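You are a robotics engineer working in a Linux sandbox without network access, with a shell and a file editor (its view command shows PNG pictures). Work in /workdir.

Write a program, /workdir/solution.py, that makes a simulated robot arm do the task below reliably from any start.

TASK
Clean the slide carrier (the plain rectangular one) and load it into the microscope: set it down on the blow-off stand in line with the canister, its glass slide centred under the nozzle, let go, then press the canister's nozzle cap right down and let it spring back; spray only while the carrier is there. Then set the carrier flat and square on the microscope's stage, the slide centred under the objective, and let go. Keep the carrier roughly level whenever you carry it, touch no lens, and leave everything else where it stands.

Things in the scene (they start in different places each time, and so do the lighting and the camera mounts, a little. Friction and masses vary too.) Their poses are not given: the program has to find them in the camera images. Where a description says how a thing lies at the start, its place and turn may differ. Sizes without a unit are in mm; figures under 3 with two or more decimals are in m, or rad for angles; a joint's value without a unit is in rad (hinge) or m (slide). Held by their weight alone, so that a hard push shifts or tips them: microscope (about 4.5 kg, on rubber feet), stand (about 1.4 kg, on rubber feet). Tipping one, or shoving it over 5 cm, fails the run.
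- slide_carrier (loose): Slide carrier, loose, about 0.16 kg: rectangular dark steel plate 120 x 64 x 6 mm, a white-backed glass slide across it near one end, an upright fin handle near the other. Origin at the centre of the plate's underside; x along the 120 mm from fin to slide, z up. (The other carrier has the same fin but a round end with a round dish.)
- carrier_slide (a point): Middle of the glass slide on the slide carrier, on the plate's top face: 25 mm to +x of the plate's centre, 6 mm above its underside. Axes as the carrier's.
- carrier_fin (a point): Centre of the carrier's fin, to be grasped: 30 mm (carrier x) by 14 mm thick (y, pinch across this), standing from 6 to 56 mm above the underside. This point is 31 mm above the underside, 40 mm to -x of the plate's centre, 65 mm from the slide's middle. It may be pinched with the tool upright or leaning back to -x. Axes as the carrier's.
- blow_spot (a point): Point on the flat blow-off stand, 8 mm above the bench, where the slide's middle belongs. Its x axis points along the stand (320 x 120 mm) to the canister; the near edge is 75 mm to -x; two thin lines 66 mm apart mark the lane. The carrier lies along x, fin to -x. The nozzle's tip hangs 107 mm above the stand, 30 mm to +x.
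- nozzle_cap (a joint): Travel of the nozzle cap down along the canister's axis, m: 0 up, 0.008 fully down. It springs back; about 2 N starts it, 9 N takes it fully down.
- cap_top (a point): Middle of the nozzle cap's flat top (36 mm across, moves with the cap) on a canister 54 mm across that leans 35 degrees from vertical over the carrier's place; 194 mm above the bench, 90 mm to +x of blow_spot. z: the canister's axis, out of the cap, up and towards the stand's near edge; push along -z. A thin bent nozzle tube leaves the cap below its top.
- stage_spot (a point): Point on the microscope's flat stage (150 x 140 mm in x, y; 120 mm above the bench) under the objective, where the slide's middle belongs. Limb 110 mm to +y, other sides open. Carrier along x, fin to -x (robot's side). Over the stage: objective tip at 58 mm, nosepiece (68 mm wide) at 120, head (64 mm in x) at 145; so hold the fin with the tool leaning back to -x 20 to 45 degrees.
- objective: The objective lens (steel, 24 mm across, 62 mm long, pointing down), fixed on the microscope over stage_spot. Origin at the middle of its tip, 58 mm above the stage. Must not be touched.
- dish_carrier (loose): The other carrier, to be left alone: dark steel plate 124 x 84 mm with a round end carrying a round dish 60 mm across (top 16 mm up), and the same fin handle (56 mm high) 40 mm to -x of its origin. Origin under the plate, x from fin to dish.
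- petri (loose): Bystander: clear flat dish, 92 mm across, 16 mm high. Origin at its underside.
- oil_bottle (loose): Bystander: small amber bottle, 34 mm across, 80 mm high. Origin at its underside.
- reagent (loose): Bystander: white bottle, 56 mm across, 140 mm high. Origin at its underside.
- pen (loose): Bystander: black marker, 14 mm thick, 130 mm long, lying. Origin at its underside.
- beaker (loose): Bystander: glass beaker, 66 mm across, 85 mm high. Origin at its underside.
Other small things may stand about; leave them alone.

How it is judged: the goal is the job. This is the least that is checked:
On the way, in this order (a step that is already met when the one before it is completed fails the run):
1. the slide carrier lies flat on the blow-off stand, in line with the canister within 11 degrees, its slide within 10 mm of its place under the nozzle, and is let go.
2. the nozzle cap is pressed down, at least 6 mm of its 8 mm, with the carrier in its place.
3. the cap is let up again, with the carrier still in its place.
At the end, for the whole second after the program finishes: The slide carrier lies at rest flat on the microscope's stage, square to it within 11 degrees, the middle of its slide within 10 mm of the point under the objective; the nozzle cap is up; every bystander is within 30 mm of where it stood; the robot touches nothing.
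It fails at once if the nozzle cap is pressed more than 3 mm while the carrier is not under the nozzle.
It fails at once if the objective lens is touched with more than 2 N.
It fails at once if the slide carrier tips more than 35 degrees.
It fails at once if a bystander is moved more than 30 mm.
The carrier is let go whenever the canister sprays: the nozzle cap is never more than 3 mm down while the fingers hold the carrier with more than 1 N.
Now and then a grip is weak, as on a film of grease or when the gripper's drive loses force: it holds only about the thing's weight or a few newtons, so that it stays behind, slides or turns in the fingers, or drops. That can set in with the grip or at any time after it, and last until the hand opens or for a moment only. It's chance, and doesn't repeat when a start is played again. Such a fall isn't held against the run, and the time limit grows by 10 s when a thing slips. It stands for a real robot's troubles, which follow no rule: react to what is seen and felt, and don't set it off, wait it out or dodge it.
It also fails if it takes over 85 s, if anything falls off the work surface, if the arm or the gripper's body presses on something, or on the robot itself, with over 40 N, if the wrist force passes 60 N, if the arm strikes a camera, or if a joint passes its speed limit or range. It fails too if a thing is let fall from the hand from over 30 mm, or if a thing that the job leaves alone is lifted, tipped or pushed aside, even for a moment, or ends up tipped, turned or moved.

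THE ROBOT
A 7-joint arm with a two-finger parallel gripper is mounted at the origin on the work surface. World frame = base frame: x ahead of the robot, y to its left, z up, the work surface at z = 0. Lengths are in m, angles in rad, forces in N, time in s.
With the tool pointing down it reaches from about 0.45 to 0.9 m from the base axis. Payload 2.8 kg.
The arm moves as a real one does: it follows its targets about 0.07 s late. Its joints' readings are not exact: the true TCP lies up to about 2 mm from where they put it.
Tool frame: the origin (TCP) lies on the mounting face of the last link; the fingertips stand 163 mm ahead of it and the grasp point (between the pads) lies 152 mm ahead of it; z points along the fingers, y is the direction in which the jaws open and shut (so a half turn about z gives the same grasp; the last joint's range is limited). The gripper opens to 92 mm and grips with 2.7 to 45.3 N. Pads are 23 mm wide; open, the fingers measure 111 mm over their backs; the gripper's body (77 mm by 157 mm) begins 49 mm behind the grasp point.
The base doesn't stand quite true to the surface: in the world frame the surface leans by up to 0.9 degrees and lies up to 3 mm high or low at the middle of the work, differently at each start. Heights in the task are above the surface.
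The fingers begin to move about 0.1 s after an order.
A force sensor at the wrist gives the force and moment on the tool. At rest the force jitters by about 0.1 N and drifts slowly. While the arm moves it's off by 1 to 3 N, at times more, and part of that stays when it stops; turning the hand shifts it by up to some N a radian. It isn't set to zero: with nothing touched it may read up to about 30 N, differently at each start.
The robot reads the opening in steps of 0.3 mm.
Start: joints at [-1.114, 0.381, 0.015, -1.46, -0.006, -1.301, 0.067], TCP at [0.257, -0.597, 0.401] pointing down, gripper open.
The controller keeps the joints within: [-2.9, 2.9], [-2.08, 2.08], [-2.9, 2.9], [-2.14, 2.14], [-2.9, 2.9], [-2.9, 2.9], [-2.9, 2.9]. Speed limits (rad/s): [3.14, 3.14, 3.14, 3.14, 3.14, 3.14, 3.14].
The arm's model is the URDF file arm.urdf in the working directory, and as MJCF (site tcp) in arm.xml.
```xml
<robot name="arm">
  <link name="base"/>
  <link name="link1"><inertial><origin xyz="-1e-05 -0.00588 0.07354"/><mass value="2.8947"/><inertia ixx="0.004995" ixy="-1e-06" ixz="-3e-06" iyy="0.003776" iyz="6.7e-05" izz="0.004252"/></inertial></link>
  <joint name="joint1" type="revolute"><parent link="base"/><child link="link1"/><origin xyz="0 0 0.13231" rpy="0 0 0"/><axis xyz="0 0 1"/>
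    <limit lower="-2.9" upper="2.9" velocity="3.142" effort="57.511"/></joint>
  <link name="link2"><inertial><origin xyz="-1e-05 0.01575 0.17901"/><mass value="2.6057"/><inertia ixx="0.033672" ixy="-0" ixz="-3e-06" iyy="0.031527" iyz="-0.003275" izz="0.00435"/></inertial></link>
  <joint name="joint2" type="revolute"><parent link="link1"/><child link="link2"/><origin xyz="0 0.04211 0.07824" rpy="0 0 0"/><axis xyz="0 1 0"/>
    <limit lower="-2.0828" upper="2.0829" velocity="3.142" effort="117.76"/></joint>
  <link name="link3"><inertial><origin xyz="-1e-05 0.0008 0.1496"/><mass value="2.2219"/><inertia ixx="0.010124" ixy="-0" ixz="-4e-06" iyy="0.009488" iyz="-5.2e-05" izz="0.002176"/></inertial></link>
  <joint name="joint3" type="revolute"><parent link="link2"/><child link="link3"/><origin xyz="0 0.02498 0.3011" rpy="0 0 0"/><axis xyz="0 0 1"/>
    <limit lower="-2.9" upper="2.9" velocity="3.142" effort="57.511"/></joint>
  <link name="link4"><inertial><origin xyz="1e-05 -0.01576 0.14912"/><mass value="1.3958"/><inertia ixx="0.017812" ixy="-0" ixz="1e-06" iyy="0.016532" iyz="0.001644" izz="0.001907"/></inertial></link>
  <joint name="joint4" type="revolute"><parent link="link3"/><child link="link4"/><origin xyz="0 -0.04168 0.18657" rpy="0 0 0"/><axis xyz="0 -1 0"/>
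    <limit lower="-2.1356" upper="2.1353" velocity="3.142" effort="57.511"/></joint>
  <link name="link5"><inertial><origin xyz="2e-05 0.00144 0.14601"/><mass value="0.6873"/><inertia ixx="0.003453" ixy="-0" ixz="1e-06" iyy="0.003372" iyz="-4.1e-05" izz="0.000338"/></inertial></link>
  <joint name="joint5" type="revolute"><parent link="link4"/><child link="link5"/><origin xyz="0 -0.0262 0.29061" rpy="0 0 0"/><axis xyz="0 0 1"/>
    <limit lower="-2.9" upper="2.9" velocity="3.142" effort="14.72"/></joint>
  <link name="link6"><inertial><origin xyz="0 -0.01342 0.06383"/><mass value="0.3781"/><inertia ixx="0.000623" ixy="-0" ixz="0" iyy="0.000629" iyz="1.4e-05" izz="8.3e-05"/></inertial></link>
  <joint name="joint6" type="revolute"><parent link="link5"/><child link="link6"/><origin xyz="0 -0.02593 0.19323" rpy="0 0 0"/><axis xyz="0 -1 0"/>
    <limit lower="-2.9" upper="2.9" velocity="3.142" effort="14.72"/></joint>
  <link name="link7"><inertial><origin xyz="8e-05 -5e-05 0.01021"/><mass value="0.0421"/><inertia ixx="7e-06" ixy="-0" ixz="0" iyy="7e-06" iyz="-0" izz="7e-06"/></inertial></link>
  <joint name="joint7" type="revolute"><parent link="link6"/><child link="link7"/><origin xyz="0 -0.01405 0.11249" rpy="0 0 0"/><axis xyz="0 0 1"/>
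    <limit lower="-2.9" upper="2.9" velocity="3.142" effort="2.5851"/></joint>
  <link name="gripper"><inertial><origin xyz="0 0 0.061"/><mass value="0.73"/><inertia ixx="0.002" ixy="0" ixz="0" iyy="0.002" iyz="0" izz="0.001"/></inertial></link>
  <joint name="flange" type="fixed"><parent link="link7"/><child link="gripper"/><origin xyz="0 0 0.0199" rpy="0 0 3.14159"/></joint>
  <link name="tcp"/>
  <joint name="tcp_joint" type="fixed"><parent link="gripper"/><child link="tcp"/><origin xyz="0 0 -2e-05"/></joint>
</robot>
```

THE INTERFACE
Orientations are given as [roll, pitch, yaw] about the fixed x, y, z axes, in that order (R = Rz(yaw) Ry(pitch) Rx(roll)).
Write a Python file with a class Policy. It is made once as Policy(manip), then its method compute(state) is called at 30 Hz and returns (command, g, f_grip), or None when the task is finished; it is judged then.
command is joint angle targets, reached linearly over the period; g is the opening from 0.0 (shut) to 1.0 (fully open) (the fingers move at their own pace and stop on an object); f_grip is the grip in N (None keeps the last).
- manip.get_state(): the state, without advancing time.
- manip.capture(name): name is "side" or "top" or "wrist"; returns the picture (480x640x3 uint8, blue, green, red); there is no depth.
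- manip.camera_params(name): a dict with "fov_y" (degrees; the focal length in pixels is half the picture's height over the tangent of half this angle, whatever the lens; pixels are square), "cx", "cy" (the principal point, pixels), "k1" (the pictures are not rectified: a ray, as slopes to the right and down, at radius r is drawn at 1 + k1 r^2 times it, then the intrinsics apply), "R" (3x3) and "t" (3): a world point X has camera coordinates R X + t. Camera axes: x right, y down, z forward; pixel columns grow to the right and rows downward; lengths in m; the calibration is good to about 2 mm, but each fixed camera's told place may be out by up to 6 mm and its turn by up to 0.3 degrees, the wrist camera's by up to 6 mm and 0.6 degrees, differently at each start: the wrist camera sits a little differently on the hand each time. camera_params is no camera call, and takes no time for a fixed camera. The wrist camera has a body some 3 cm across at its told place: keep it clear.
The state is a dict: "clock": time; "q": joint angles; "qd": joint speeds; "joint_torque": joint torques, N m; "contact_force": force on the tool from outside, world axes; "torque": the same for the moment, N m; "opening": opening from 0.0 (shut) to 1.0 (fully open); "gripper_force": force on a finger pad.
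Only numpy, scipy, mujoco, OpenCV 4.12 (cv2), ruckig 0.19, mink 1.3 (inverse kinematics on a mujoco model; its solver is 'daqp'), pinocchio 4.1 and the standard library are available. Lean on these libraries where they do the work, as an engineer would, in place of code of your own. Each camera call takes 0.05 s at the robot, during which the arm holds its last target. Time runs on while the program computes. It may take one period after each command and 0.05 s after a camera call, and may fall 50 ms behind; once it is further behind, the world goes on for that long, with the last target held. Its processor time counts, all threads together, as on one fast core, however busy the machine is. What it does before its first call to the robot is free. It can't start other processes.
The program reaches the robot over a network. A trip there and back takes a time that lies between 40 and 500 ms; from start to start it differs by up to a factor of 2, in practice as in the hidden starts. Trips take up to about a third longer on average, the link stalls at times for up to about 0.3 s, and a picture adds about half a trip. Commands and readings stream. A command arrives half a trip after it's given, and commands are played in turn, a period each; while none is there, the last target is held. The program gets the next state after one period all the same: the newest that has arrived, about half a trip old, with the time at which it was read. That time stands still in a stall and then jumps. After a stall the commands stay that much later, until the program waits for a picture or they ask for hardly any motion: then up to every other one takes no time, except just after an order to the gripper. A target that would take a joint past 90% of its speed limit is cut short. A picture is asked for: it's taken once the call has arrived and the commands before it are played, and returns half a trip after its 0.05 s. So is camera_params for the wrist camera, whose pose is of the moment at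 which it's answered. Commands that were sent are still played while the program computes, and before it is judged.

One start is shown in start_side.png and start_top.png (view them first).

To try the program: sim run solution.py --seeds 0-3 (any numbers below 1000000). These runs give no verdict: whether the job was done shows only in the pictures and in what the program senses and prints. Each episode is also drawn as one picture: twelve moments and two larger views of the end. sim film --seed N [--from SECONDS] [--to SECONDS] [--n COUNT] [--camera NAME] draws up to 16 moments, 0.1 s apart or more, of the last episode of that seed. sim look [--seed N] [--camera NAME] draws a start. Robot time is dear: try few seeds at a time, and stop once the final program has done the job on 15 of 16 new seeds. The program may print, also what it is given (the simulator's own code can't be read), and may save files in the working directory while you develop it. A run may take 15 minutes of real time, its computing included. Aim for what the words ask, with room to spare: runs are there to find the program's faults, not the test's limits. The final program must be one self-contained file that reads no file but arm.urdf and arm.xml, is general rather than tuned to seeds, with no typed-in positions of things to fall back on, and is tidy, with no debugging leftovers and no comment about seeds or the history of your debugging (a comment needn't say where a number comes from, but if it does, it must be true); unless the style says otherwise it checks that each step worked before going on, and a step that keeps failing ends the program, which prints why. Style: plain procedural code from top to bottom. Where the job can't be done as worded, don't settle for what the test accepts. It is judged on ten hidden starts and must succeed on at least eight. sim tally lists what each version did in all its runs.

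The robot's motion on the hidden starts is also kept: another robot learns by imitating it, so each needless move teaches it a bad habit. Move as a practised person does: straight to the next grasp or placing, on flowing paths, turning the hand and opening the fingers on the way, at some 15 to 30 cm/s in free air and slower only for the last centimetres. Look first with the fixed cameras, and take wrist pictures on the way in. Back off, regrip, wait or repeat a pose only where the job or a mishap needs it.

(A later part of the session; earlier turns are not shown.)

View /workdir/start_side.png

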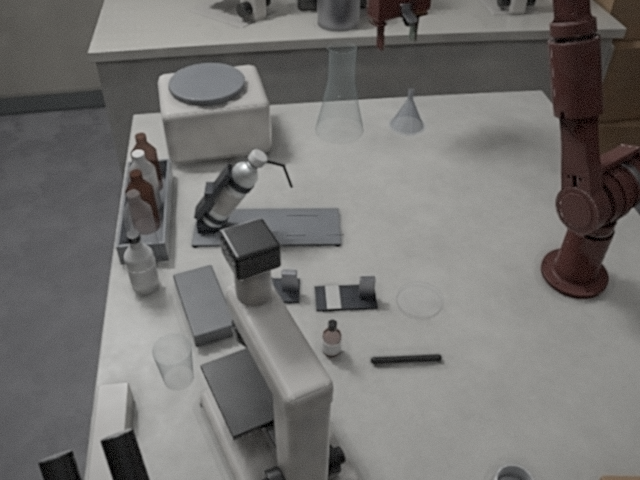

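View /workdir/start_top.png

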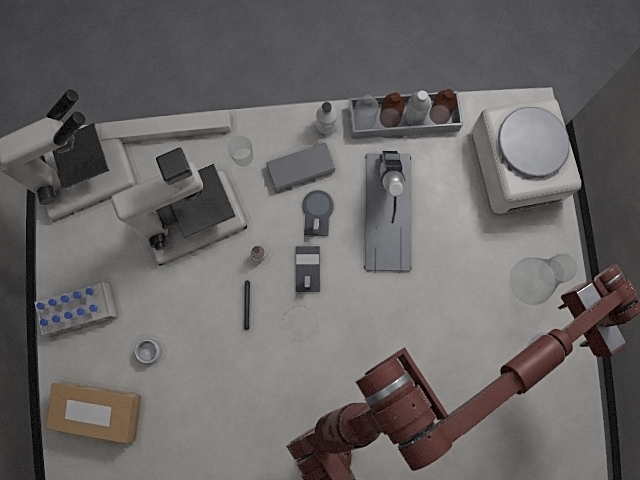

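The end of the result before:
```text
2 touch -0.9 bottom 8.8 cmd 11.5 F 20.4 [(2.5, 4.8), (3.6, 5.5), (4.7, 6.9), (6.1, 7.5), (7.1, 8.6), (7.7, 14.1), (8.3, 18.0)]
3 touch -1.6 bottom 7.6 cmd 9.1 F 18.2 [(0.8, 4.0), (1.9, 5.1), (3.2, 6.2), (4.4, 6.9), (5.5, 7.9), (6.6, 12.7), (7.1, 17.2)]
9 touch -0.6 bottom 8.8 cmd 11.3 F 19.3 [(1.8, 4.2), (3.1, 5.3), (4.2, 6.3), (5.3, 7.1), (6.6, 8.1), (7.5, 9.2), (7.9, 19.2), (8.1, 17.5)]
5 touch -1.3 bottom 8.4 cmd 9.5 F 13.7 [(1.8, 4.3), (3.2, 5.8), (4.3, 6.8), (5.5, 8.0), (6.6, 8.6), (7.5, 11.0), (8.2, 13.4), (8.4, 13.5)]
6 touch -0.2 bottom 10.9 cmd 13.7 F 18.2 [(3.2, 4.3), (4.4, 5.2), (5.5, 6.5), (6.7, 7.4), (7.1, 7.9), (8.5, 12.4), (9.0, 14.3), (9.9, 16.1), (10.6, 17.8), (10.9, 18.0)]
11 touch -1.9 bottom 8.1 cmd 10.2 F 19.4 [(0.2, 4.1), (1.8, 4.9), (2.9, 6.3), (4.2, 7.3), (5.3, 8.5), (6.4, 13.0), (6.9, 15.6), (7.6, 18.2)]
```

```bash
cd /workdir && sim run solution.py --seeds 108-111 2>&1 | grep -v drawn | cut -c1-200; python dev/ends.py 108 109 110 111; sim tally | tail -1
```

View /workdir/pics/a.png

```text
seed 108: ran (30.63 s, 0.53 s of it while the program computed)
  peaks (forces smoothed over 0.04 s; joint_speed as a share of its limit): {'wrist_N': 19.34, 'joint_speed': 0.51}
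  printed:
    clean_slide: the carrier slipped out of the fingers
    carrier on the stand: 0.5 mm and 0.1 degrees off
    cap pressed 8.9 mm with 17.1 N
    load_microscope: the carrier slipped out of the fingers
    carrier on the scope: 0.3 mm and 0.2 degrees off
    done
seed 109: ran (23.36 s, 0.51 s of it while the program computed)
  peaks (forces smoothed over 0.04 s; joint_speed as a share of its limit): {'wrist_N': 23.72, 'joint_speed': 0.44}
  printed:
    carrier on the stand: 1.5 mm and 0.3 degrees off
    cap pressed 8.8 mm with 16.6 N
    carrier on the scope: 0.7 mm and 0.2 degrees off
    done
seed 110: ran (22.75 s, 0.57 s of it while the program computed)
  peaks (forces smoothed over 0.04 s; joint_speed as a share of its limit): {'wrist_N': 19.31, 'joint_speed': 0.56}
  printed:
    carrier on the stand: 0.8 mm and 0.3 degrees off
    cap pressed 9.2 mm with 16.0 N
    carrier on the scope: 1.6 mm and 0.0 degrees off
    done
seed 111: ran (22.19 s, 0.79 s of it while the program computed)
  peaks (forces smoothed over 0.04 s; joint_speed as a share of its limit): {'wrist_N': 21.78, 'joint_speed': 0.42}
  printed:
    carrier on the stand: 0.7 mm and 0.2 degrees off
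    cap pressed 8.4 mm with 17.3 N
    carrier on the scope: 0.8 mm and 0.1 degrees off
    done
4 run
version 11, solution.py as it stands: 12 runs, on seeds 100-111; peak wrist force 24 N, highest fall 0 mm, largest shift of a thing to be left alone 0 mm
```

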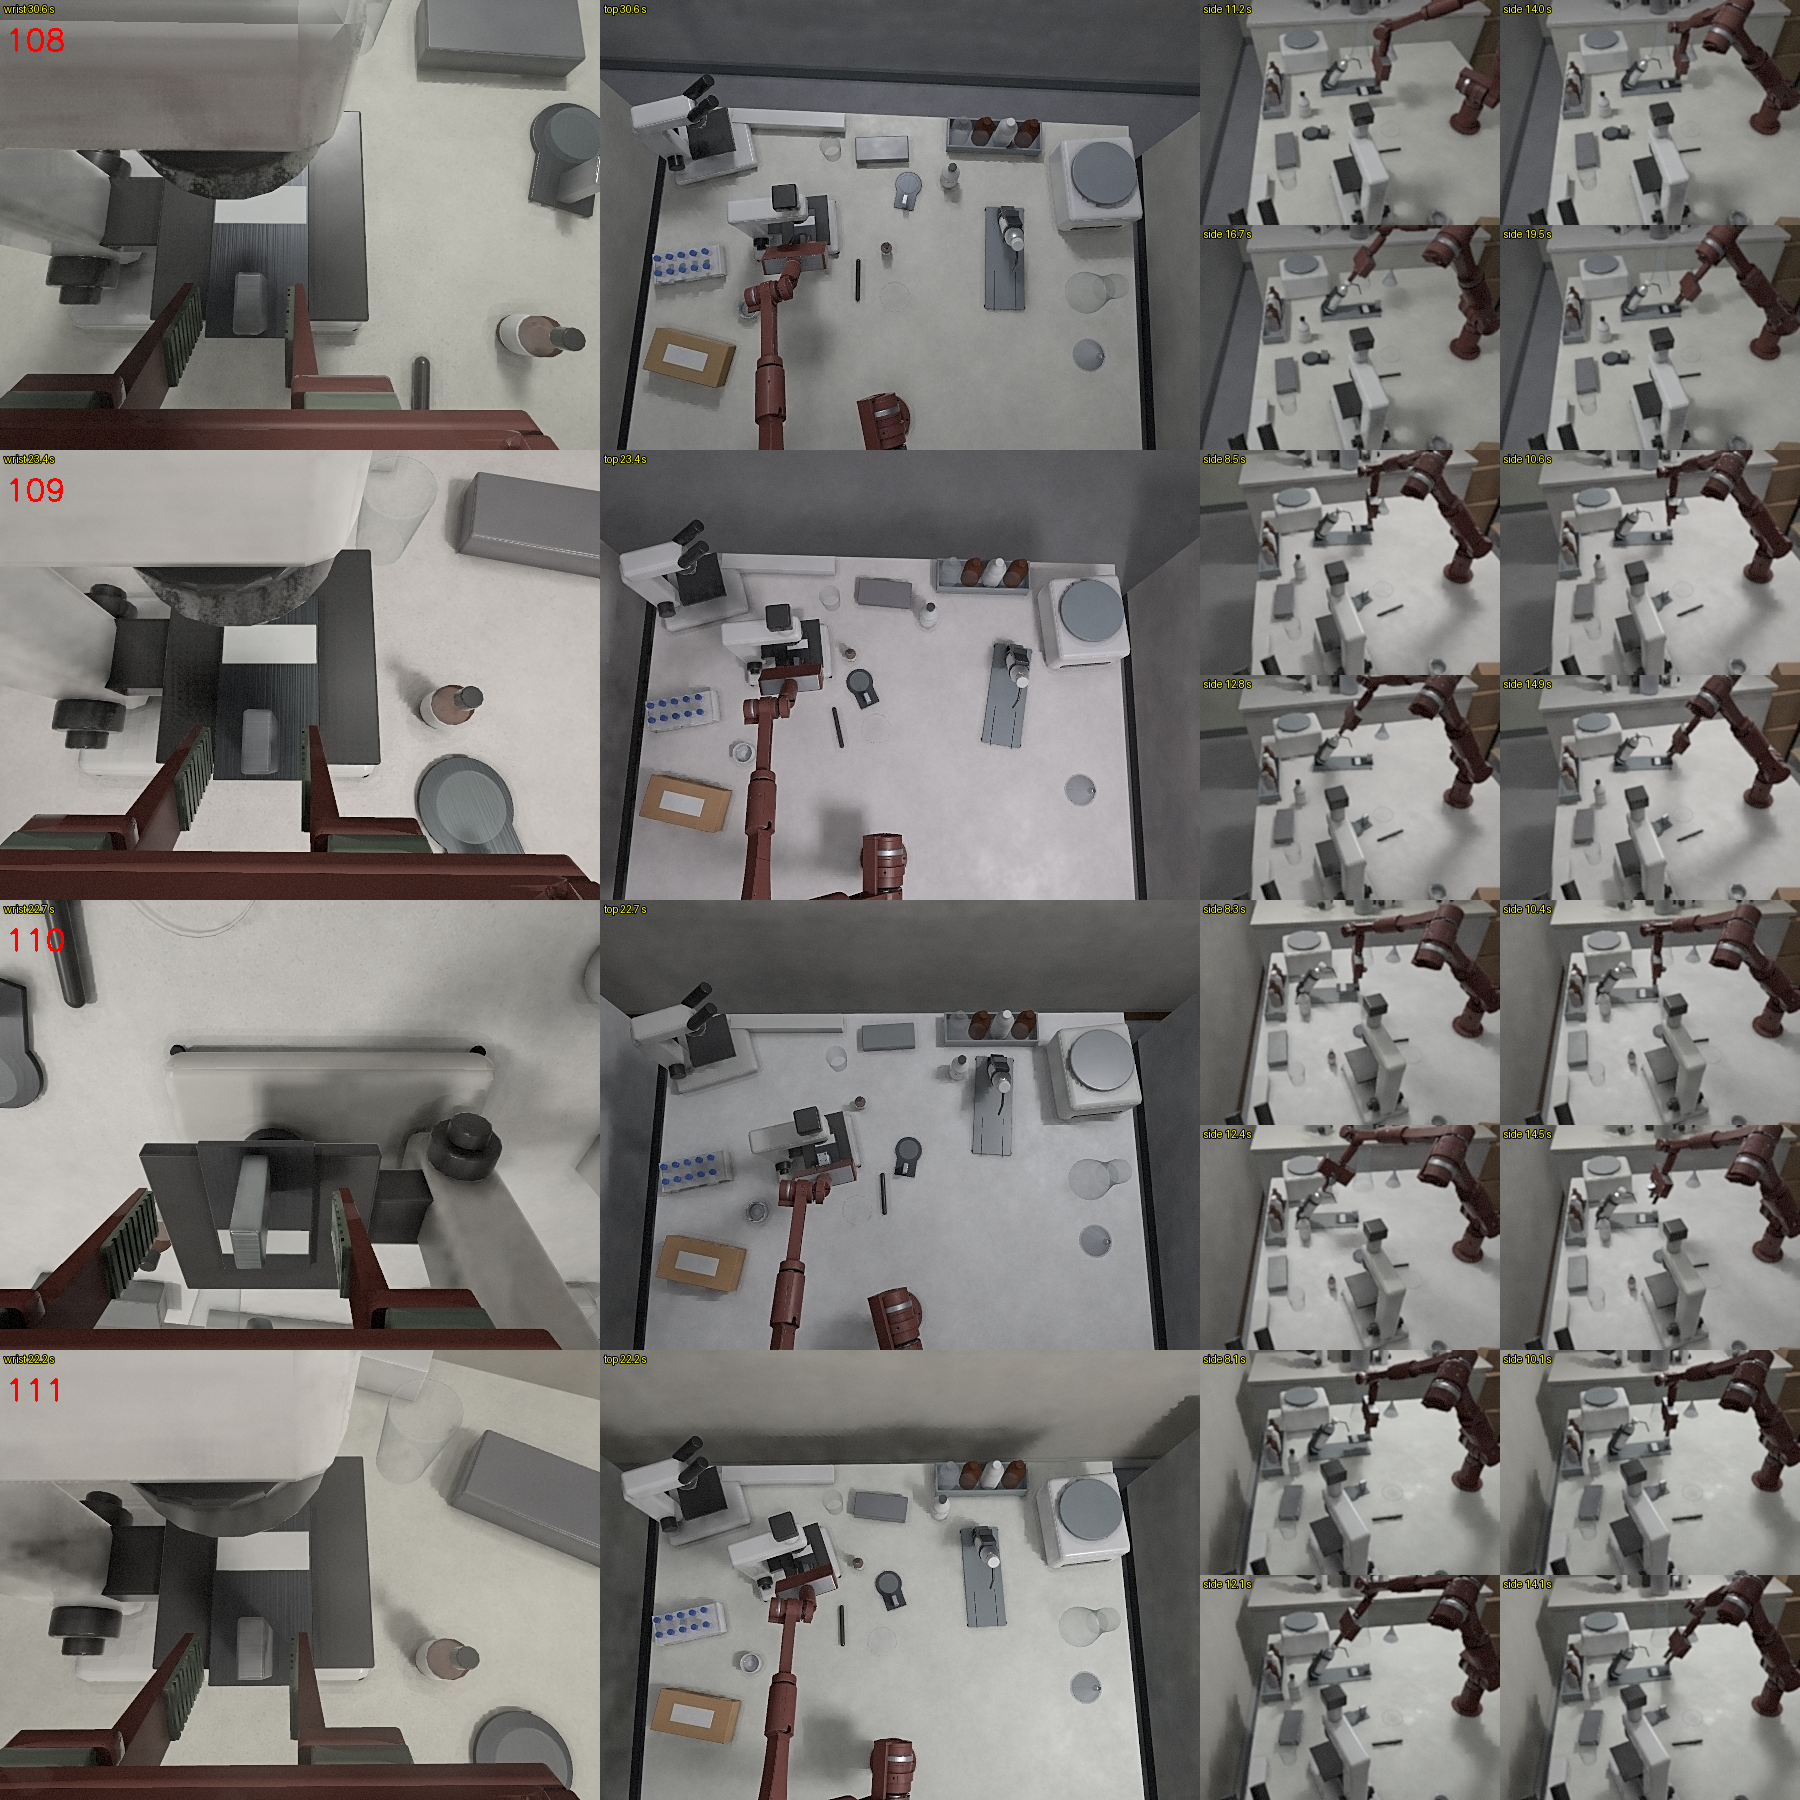

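```bash
cd /workdir && sim run solution.py --seeds 112-115 2>&1 | grep -v drawn | cut -c1-200; python dev/ends.py 112 113 114 115; sim tally | tail -1; a=$(sim film --seed 108 --from 5.3 --to 6.8 --n 12 --camera wrist | cut -d' ' -f2); b=$(sim film --seed 108 --from 19.6 --to 21.6 --n 12 --camera wrist| cut -d' ' -f2); python -c "
import cv2,numpy as np;cv2.imwrite('pics/b.png',np.vstack([cv2.imread('$a'),cv2.imread('$b')]))"
```

View /workdir/pics/a.png

View /workdir/pics/b.png

```text
seed 112: ran (28.76 s, 0.68 s of it while the program computed)
  peaks (forces smoothed over 0.04 s; joint_speed as a share of its limit): {'wrist_N': 21.54, 'joint_speed': 0.59}
  printed:
    clean_slide: the carrier does not lie where it should
    cap pressed 8.7 mm with 18.1 N
    load_microscope: the carrier does not lie where it should
    carrier on the scope: 2.9 mm and 0.1 degrees off
    done
seed 113: ran (21.66 s, 0.47 s of it while the program computed)
  peaks (forces smoothed over 0.04 s; joint_speed as a share of its limit): {'wrist_N': 13.88, 'joint_speed': 0.37}
  printed:
    carrier on the stand: 1.8 mm and 0.1 degrees off
    cap pressed 9.5 mm with 13.3 N
    carrier on the scope: 0.7 mm and 0.3 degrees off
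    done
seed 114: ran (22.08 s, 0.66 s of it while the program computed)
  peaks (forces smoothed over 0.04 s; joint_speed as a share of its limit): {'wrist_N': 12.62, 'joint_speed': 0.46}
  printed:
    carrier on the stand: 0.9 mm and 0.6 degrees off
    cap pressed 9.4 mm with 12.5 N
    carrier on the scope: 1.1 mm and 0.0 degrees off
    done
seed 115: ran (26.97 s, 0.58 s of it while the program computed)
  peaks (forces smoothed over 0.04 s; joint_speed as a share of its limit): {'wrist_N': 17.9, 'joint_speed': 0.44}
  printed:
    carrier on the stand: 2.0 mm and 0.2 degrees off
    cap pressed 8.6 mm with 17.6 N
    carrier on the scope: 0.2 mm and 0.0 degrees off
    done
4 run
version 11, solution.py as it stands: 16 runs, on seeds 100-115; peak wrist force 24 N, highest fall 0 mm, largest shift of a thing to be left alone 0 mm
```

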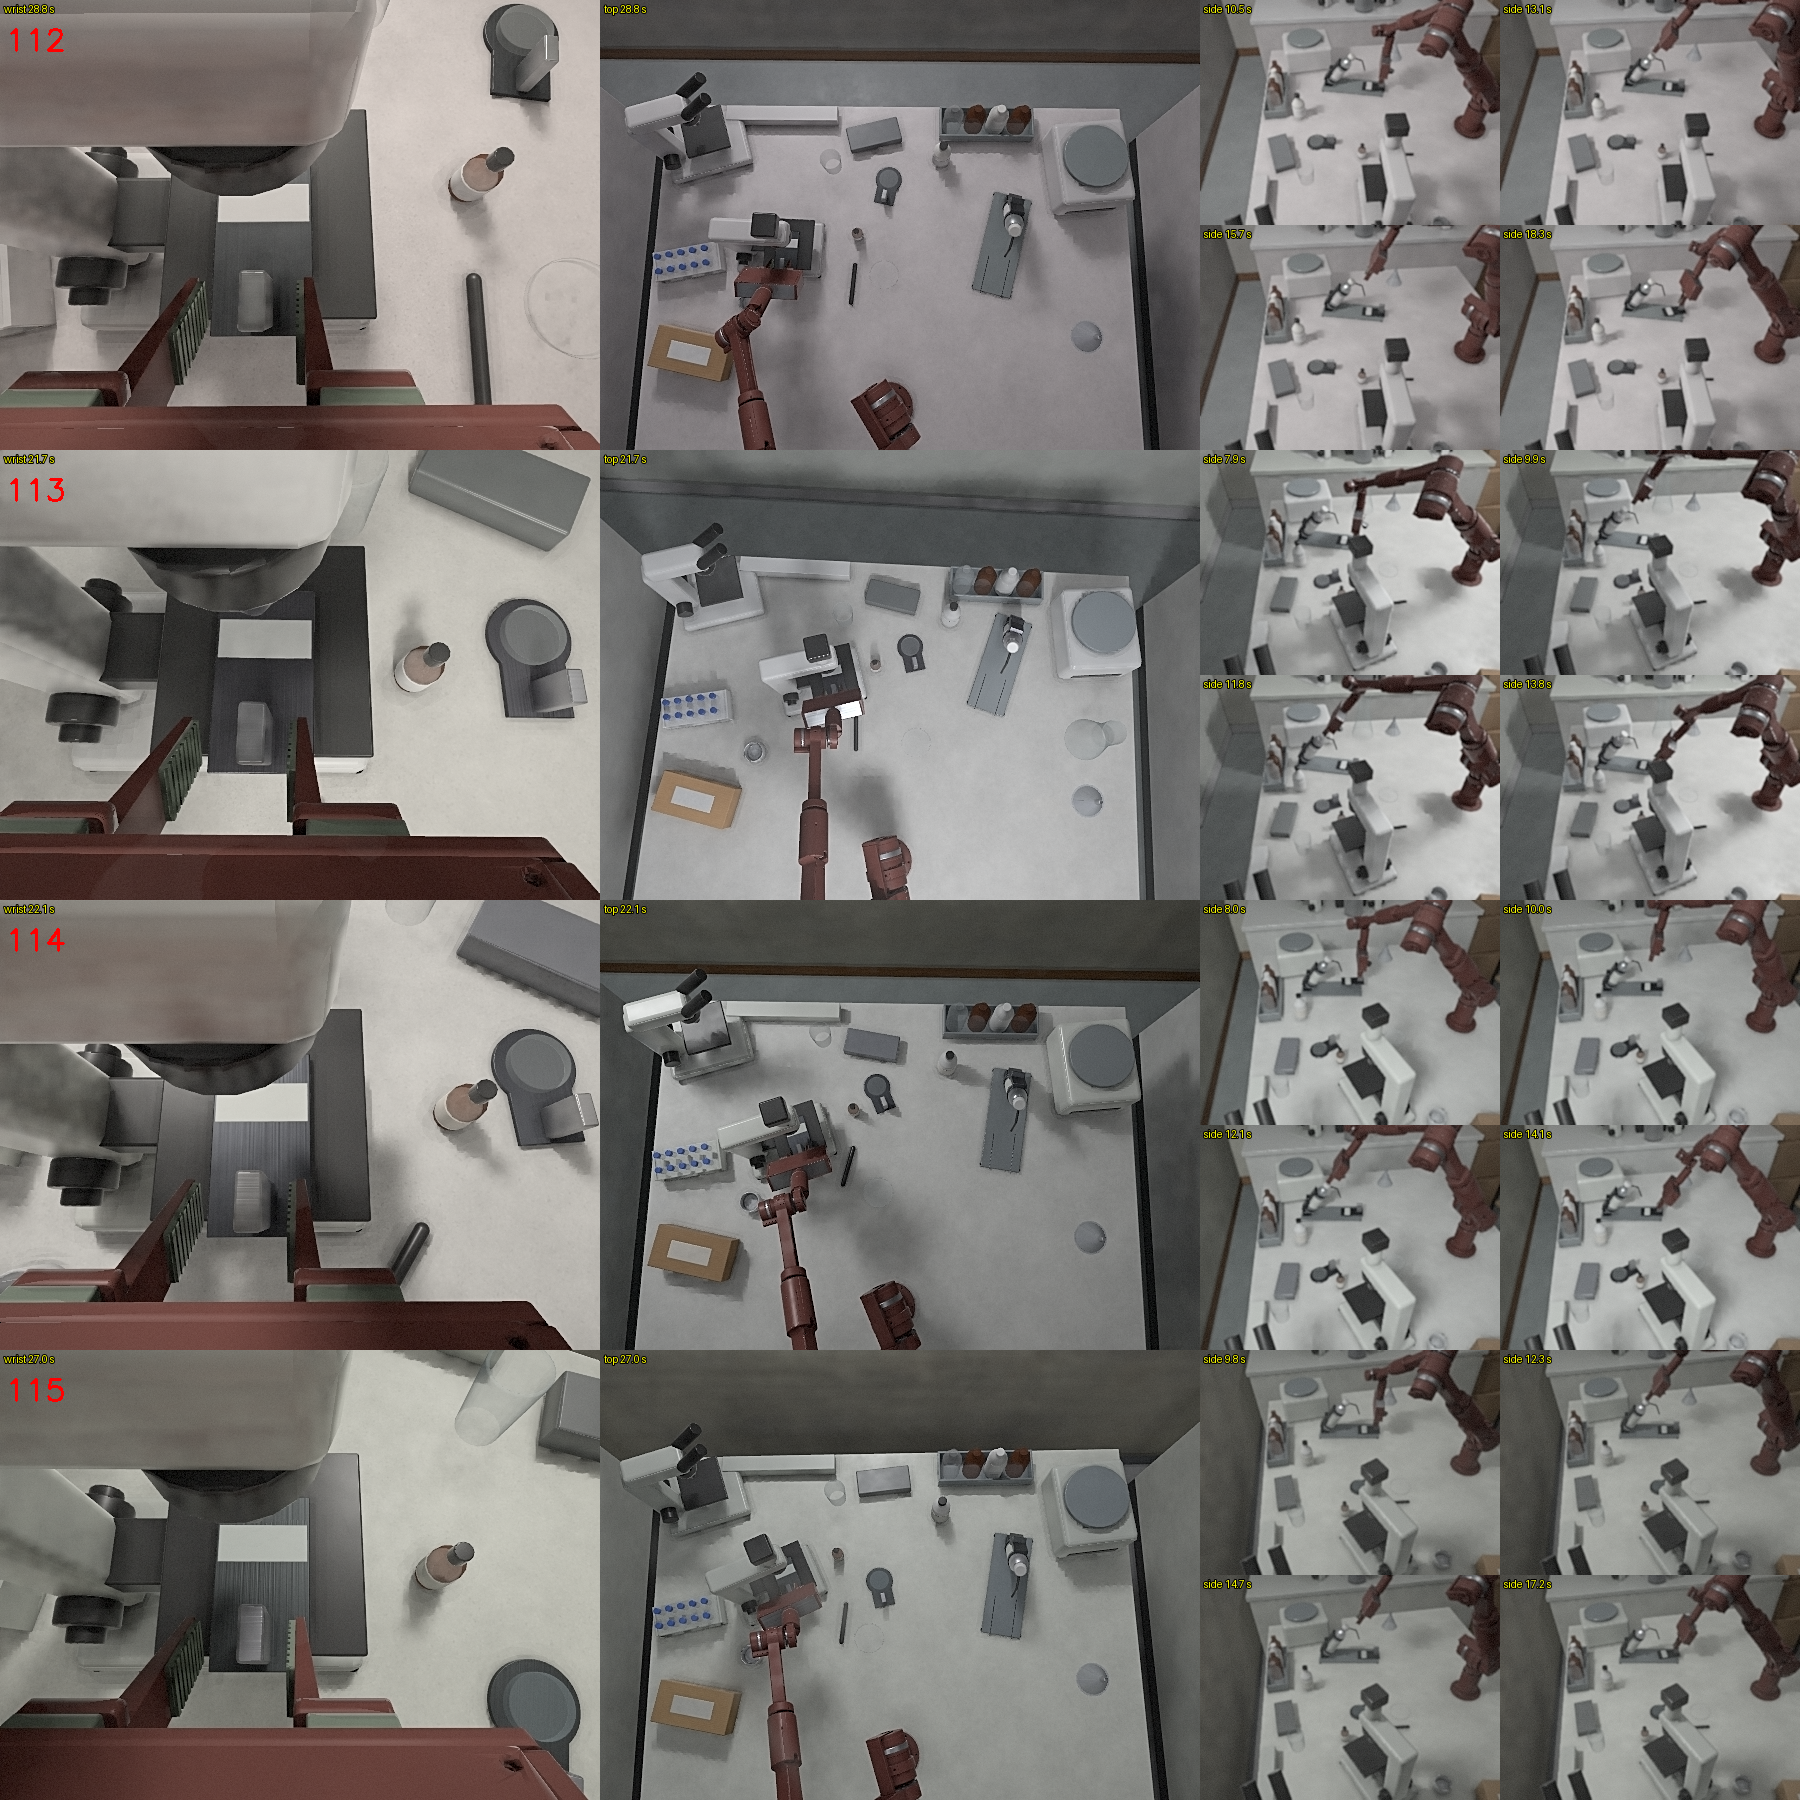

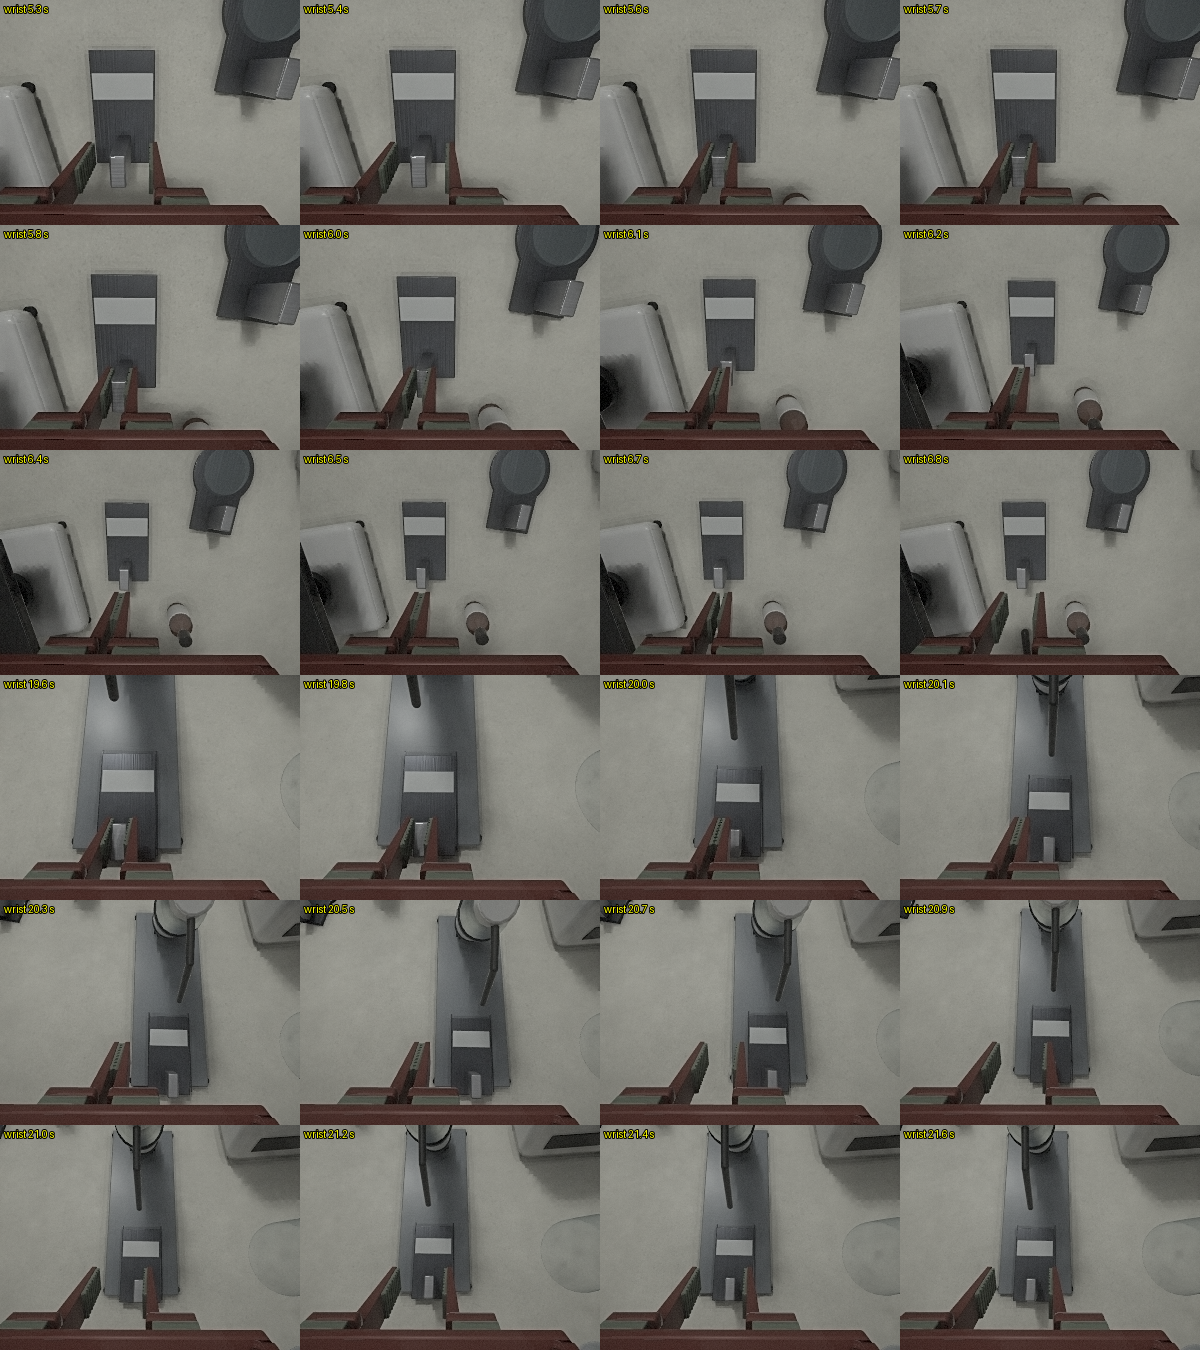

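```bash
cd /workdir && a=$(sim film --seed 112 --from 8.2 --to 11.2 --n 6 --camera wrist | cut -d' ' -f2); b=$(sim film --seed 112 --from 17 --to 21 --n 6 --camera wrist| cut -d' ' -f2); python -c "
import cv2,numpy as np;cv2.imwrite('pics/b.png',cv2.resize(np.vstack([cv2.imread('$a'),cv2.imread('$b')]),None,fx=1.5,fy=1.5))"
```

View /workdir/pics/b.png

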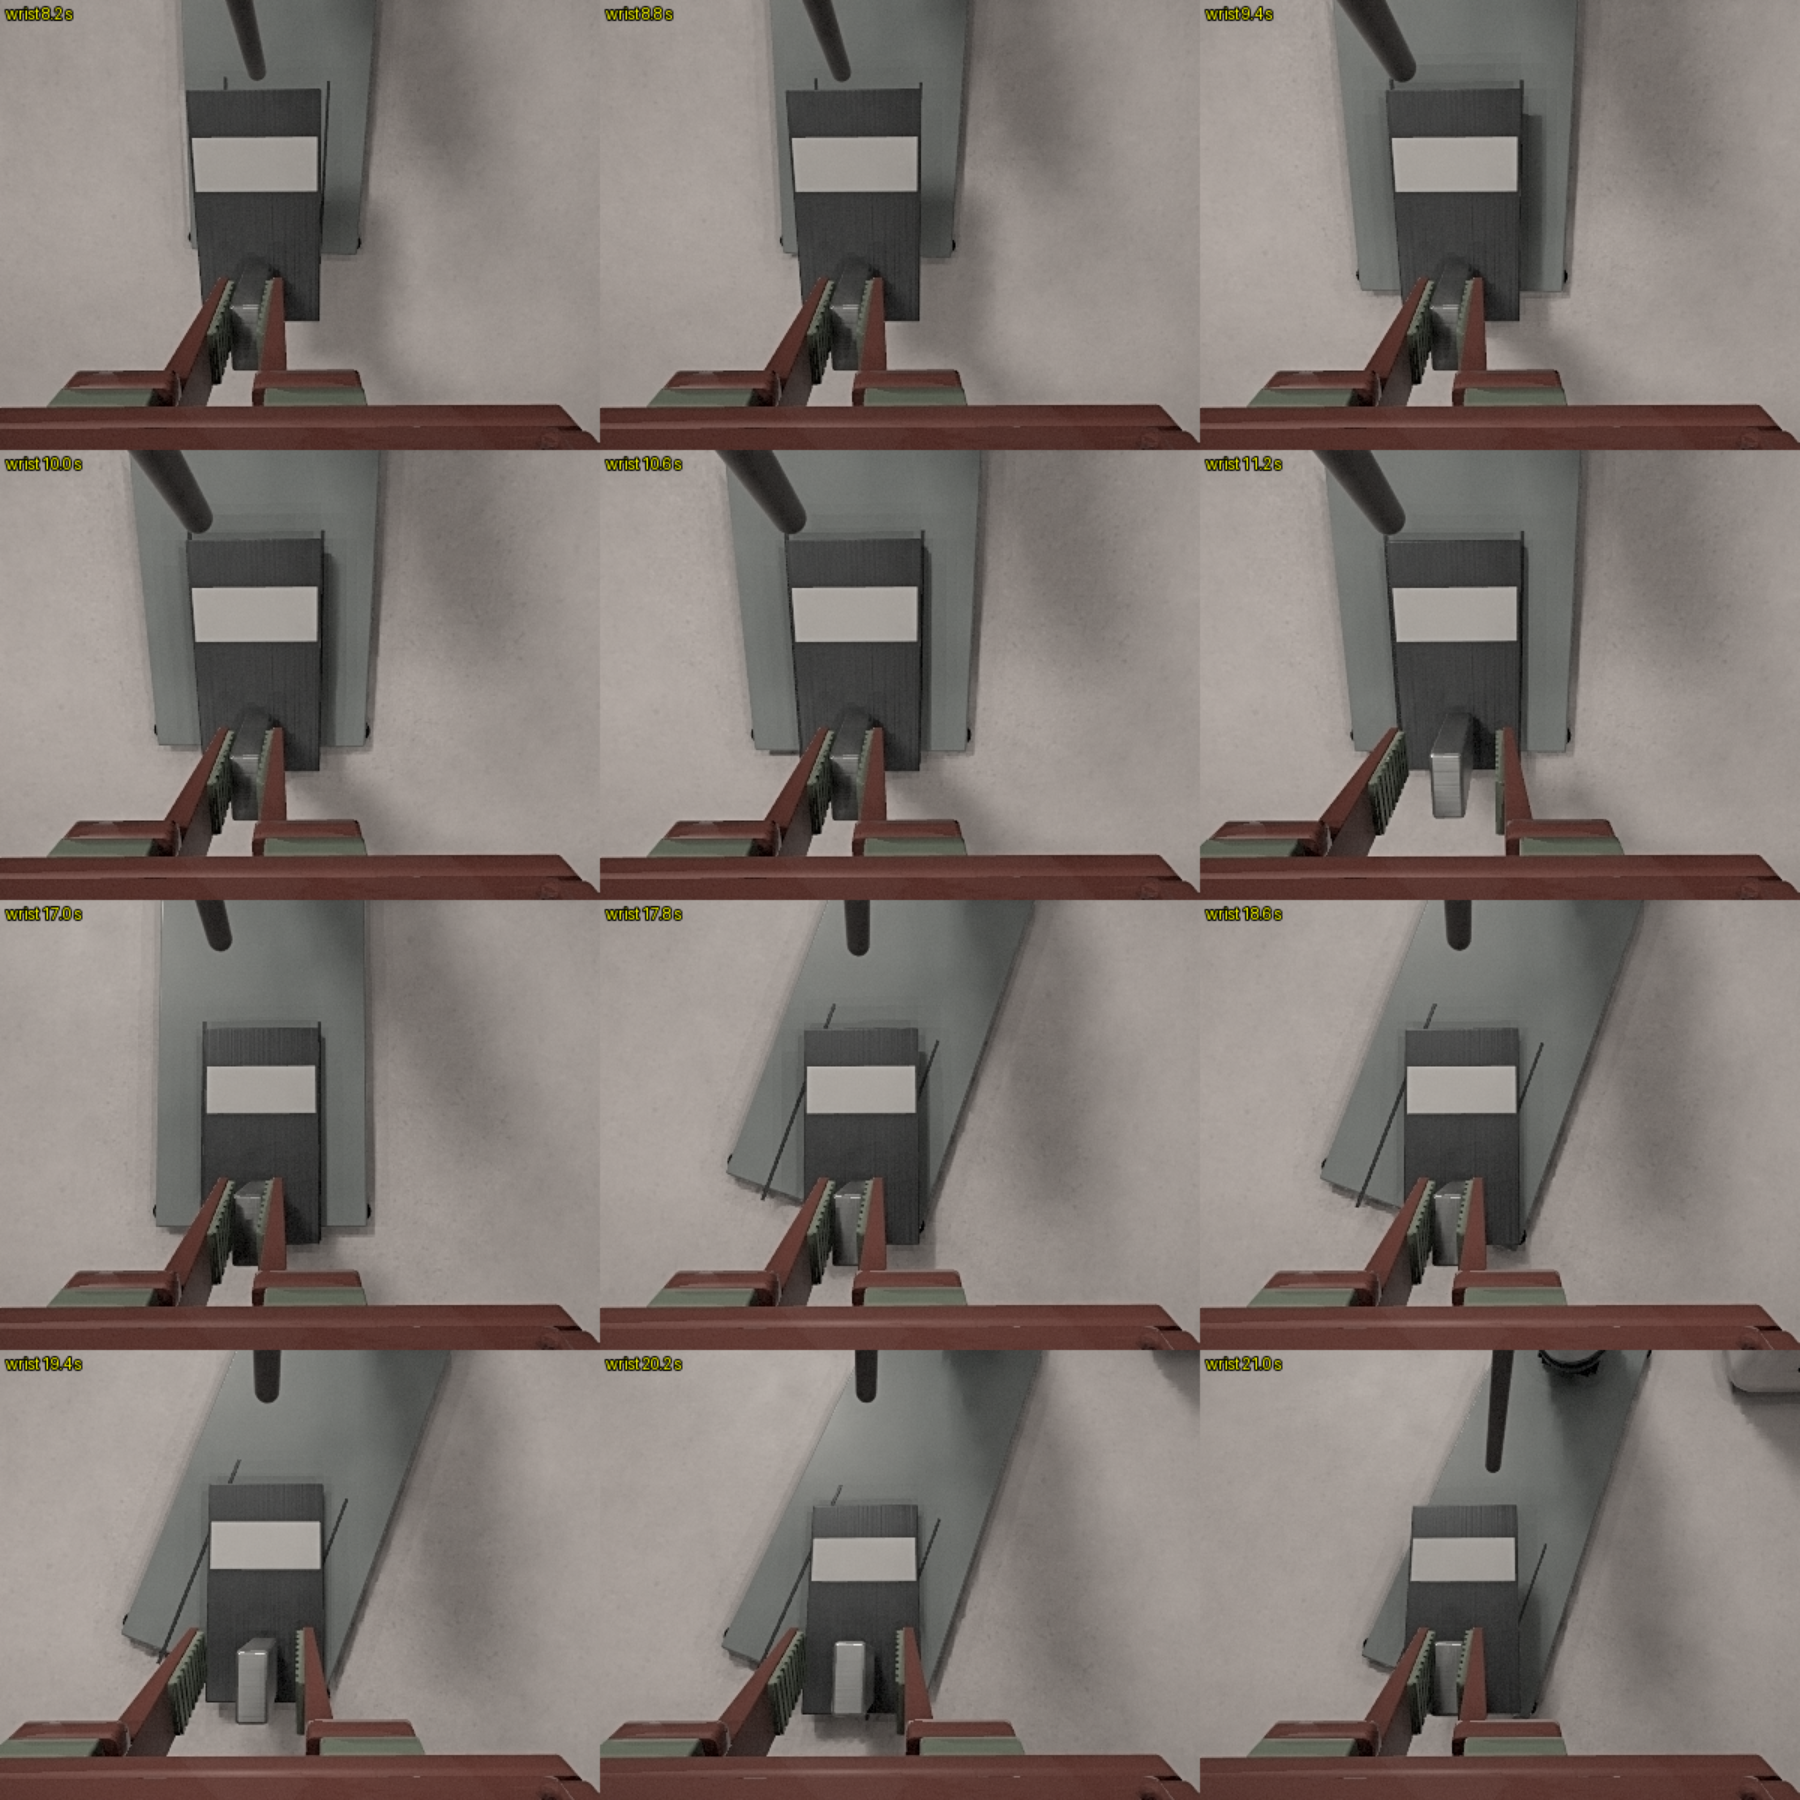

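```bash
cd /workdir && sim tally | cut -c1-190; grep -n -i "seed\|debug\|open(\|pickle\|TODO" solution.py; sed -n 1,62p solution.py; python -c "
import cv2,numpy as np,glob
f=lambda s:cv2.imread(sorted(glob.glob(f'pics/film_*_{s}.png'),key=lambda n:int(n.split('_')[1]))[-1])[675:,:600]
cv2.imwrite('pics/a.png',np.vstack([np.hstack([f(9),f(11),f(2)]),np.hstack([f(101),f(103),f(110)])]))"
```

View /workdir/pics/a.png

```text
version 1, dev/grab.py: 2 runs, on seeds 0-1; peak wrist force 0 N, highest fall 0 mm, largest shift of a thing to be left alone 0 mm
version 2, dev/grab.py: 22 runs, on seeds 2-23; peak wrist force 0 N, highest fall 0 mm, largest shift of a thing to be left alone 0 mm
version 3, dev/logged.py: 1 runs, on seeds 4; peak wrist force 14 N, highest fall 0 mm, largest shift of a thing to be left alone 0 mm
version 4, dev/logged.py: 2 runs, on seeds 2-3; peak wrist force 29 N, highest fall 1 mm, largest shift of a thing to be left alone 0 mm
version 5, dev/pose.py: 1 runs, on seeds 1; peak wrist force 1 N, highest fall 0 mm, largest shift of a thing to be left alone 0 mm
version 6, dev/logged.py: 1 runs, on seeds 2; peak wrist force 20 N, highest fall 0 mm, largest shift of a thing to be left alone 0 mm
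version 7, dev/logged.py: 2 runs, on seeds 3,9; peak wrist force 20 N, highest fall 0 mm, largest shift of a thing to be left alone 0 mm
version 8, dev/logged.py: 1 runs, on seeds 5; peak wrist force 14 N, highest fall 0 mm, largest shift of a thing to be left alone 0 mm
version 9, dev/logged.py: 1 runs, on seeds 6; peak wrist force 18 N, highest fall 4 mm, largest shift of a thing to be left alone 0 mm
version 10, dev/logged.py: 1 runs, on seeds 11; peak wrist force 19 N, highest fall 3 mm, largest shift of a thing to be left alone 0 mm
version 11, solution.py as it stands: 16 runs, on seeds 100-115; peak wrist force 24 N, highest fall 0 mm, largest shift of a thing to be left alone 0 mm
"""Blow the slide carrier clean on the stand, then load it into the microscope.

Seeing: edge models of the things are searched for in the top picture and then fitted, picture
by picture, in one Kalman filter that also holds the errors of the cameras and of the bench.
Moving: a hand pose is [x, y, z, yaw, lean, spin, swing]: the grasp point, the heading, the lean
back from upright, the turn about the fingers (0: camera in front, pi: behind), and how far the
elbow is swung out to the left (joint 2 minus joint 3), which lets the wrist come nearer the base.
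Each step of the job is a generator that yields one command per period; job() runs them in order.
"""
from types import SimpleNamespace

import cv2
import mujoco
import numpy as np
import ruckig
from scipy.ndimage import gaussian_filter1d, map_coordinates, maximum_filter1d, minimum_filter1d

cv2.setNumThreads(1)

# ---------------------------------------------------------------- sizes and settings (m, rad, N, s)

PERIOD = 1 / 30
X, Y, Z, YAW, LEAN, SPIN, SWING = range(7)

GRASP_AHEAD, TIPS_AHEAD, FULL_OPENING = 0.152, 0.163, 0.092
WRIST_BEHIND = 0.2844                                # from the grasp point back to joint 6
JOINT_LIMITS = np.array([2.88, 2.05, 2.88, 2.125, 2.88, 2.88, 2.88])

STAND_TOP, STAGE_TOP = 0.008, 0.120
PINCH = np.array([-0.037, 0, 0.045])                 # where the fin is held, from the carrier's origin
PINCH_FROM_SPOT = PINCH - [0.025, 0, 0]              # the same, from the point under the slide's middle
CAP = np.array([0.090, 0, 0.194 - STAND_TOP])        # from blow_spot
CAP_LEAN, CAP_TRAVEL, CAP_FORCE = np.radians(35), 0.008, 9.0

# The hand as balls [x, y, z, radius] in the tool's frame: the gripper's body, the bracket on the
# side away from the wrist camera, and the wrist camera.
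HAND = np.array([(x, y, z, 0.0) for x in np.linspace(-0.021, 0.021, 5) for y in np.linspace(-0.0785, 0.0785, 17)
                 for z in np.linspace(0.043, 0.103, 5)]
                + [(-0.056, y, z, 0.0) for y in np.linspace(-0.036, 0.036, 9) for z in np.linspace(0.055, 0.103, 13)]
                + [(0.085, 0.025, 0.021, 0.018)])
HEAD = (-0.033, -0.036, 0.120), (0.033, 0.170, 0.290)    # boxes from stage_spot
STAGE = (-0.075, -0.070, -0.120), (0.075, 0.070, 0.0)

# Ways to hold the fin under the microscope's head, best first: lean, spin, and the carrier's skew
# on the stage. With the camera in front it takes 33 degrees of lean to clear the head. A microscope
# near the base leaves the arm no room for that: then the camera goes behind, and the fin is pinched
# low and far back (by LOW_PINCH) so that the bracket clears the nosepiece. Leans under the advised
# 20 degrees are the last resort.
LOADING_HOLDS = np.radians([(33, 0, 0), (20, 180, 0), (20, 180, 3), (17, 180, 0), (14, 180, 0),
                            (33, 0, -5), (17, 180, 5), (14, 180, 5)])
LOW_PINCH = np.array([-0.014, 0, -0.016])
SKID = 0.003                                         # a leaning hand gives way forwards as it sets down
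FAR_SWING, NEAR_SWING = 0.35, 1.85

SPEED, JOINT_SPEED = 0.27, 1.9
CARRY = 0.090                                        # the carrier's underside clears the low bystanders
OPEN, GRIP, MOST_FORCE = 0.44, 24.0, 45.0
ATTEMPTS = 4

model = mujoco.MjModel.from_xml_path("arm.xml")
data = mujoco.MjData(model)
robot = SimpleNamespace()                            # the link, the newest state, the last command
```

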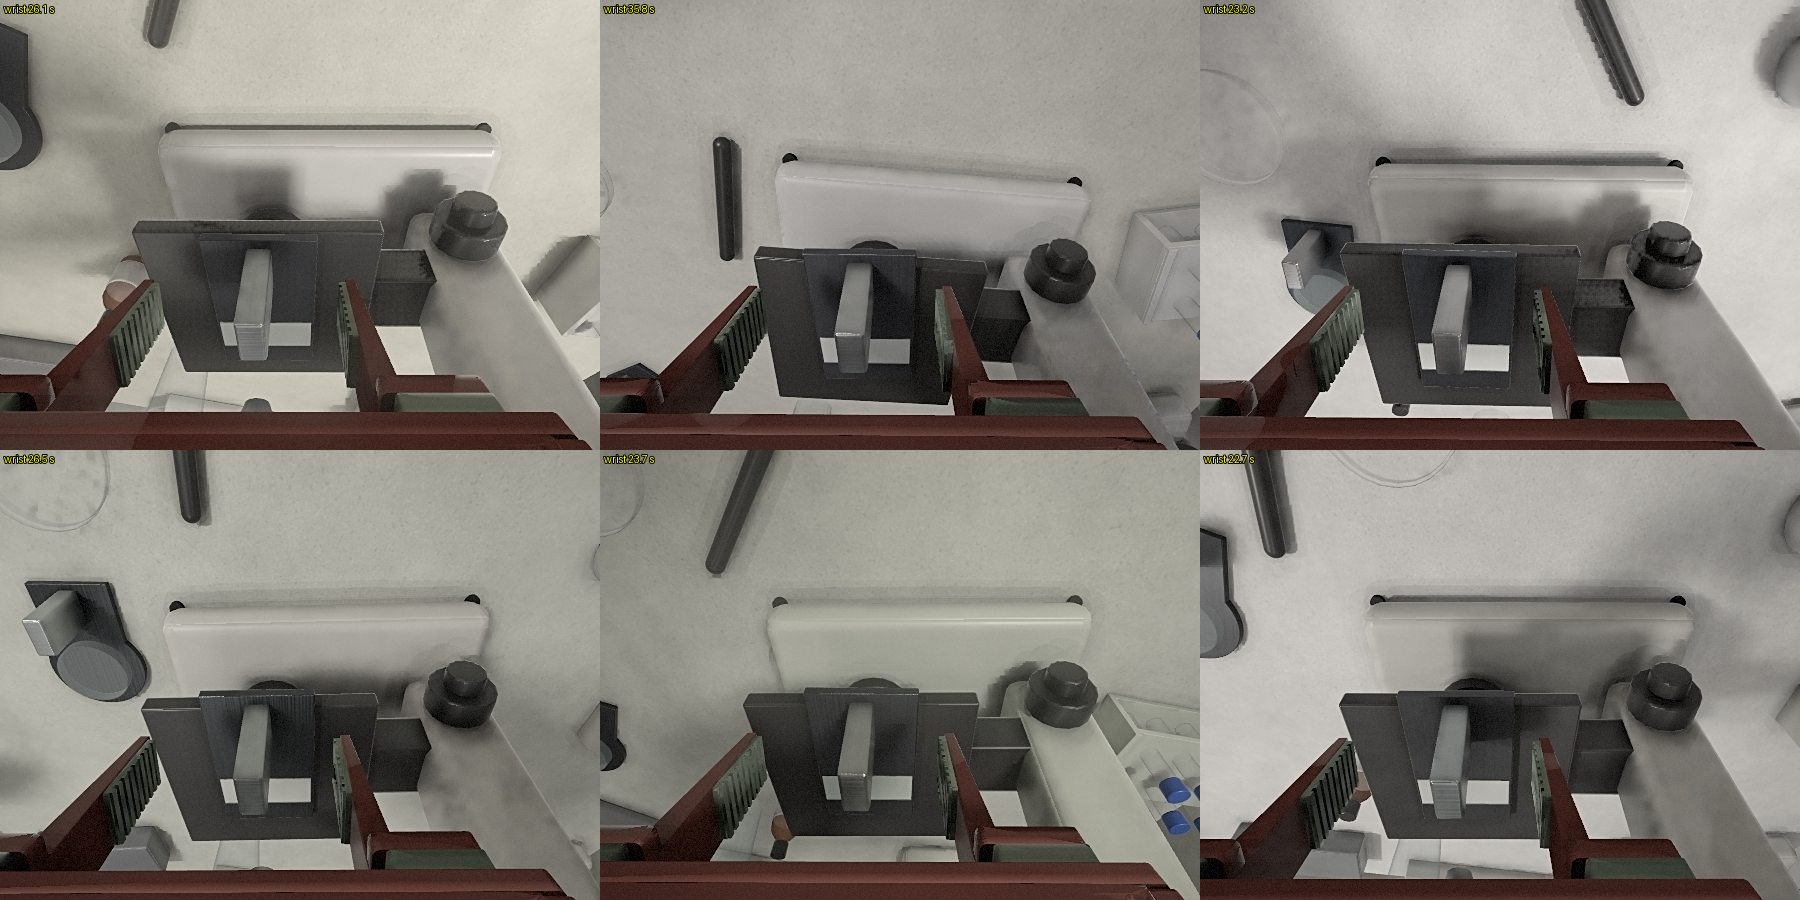

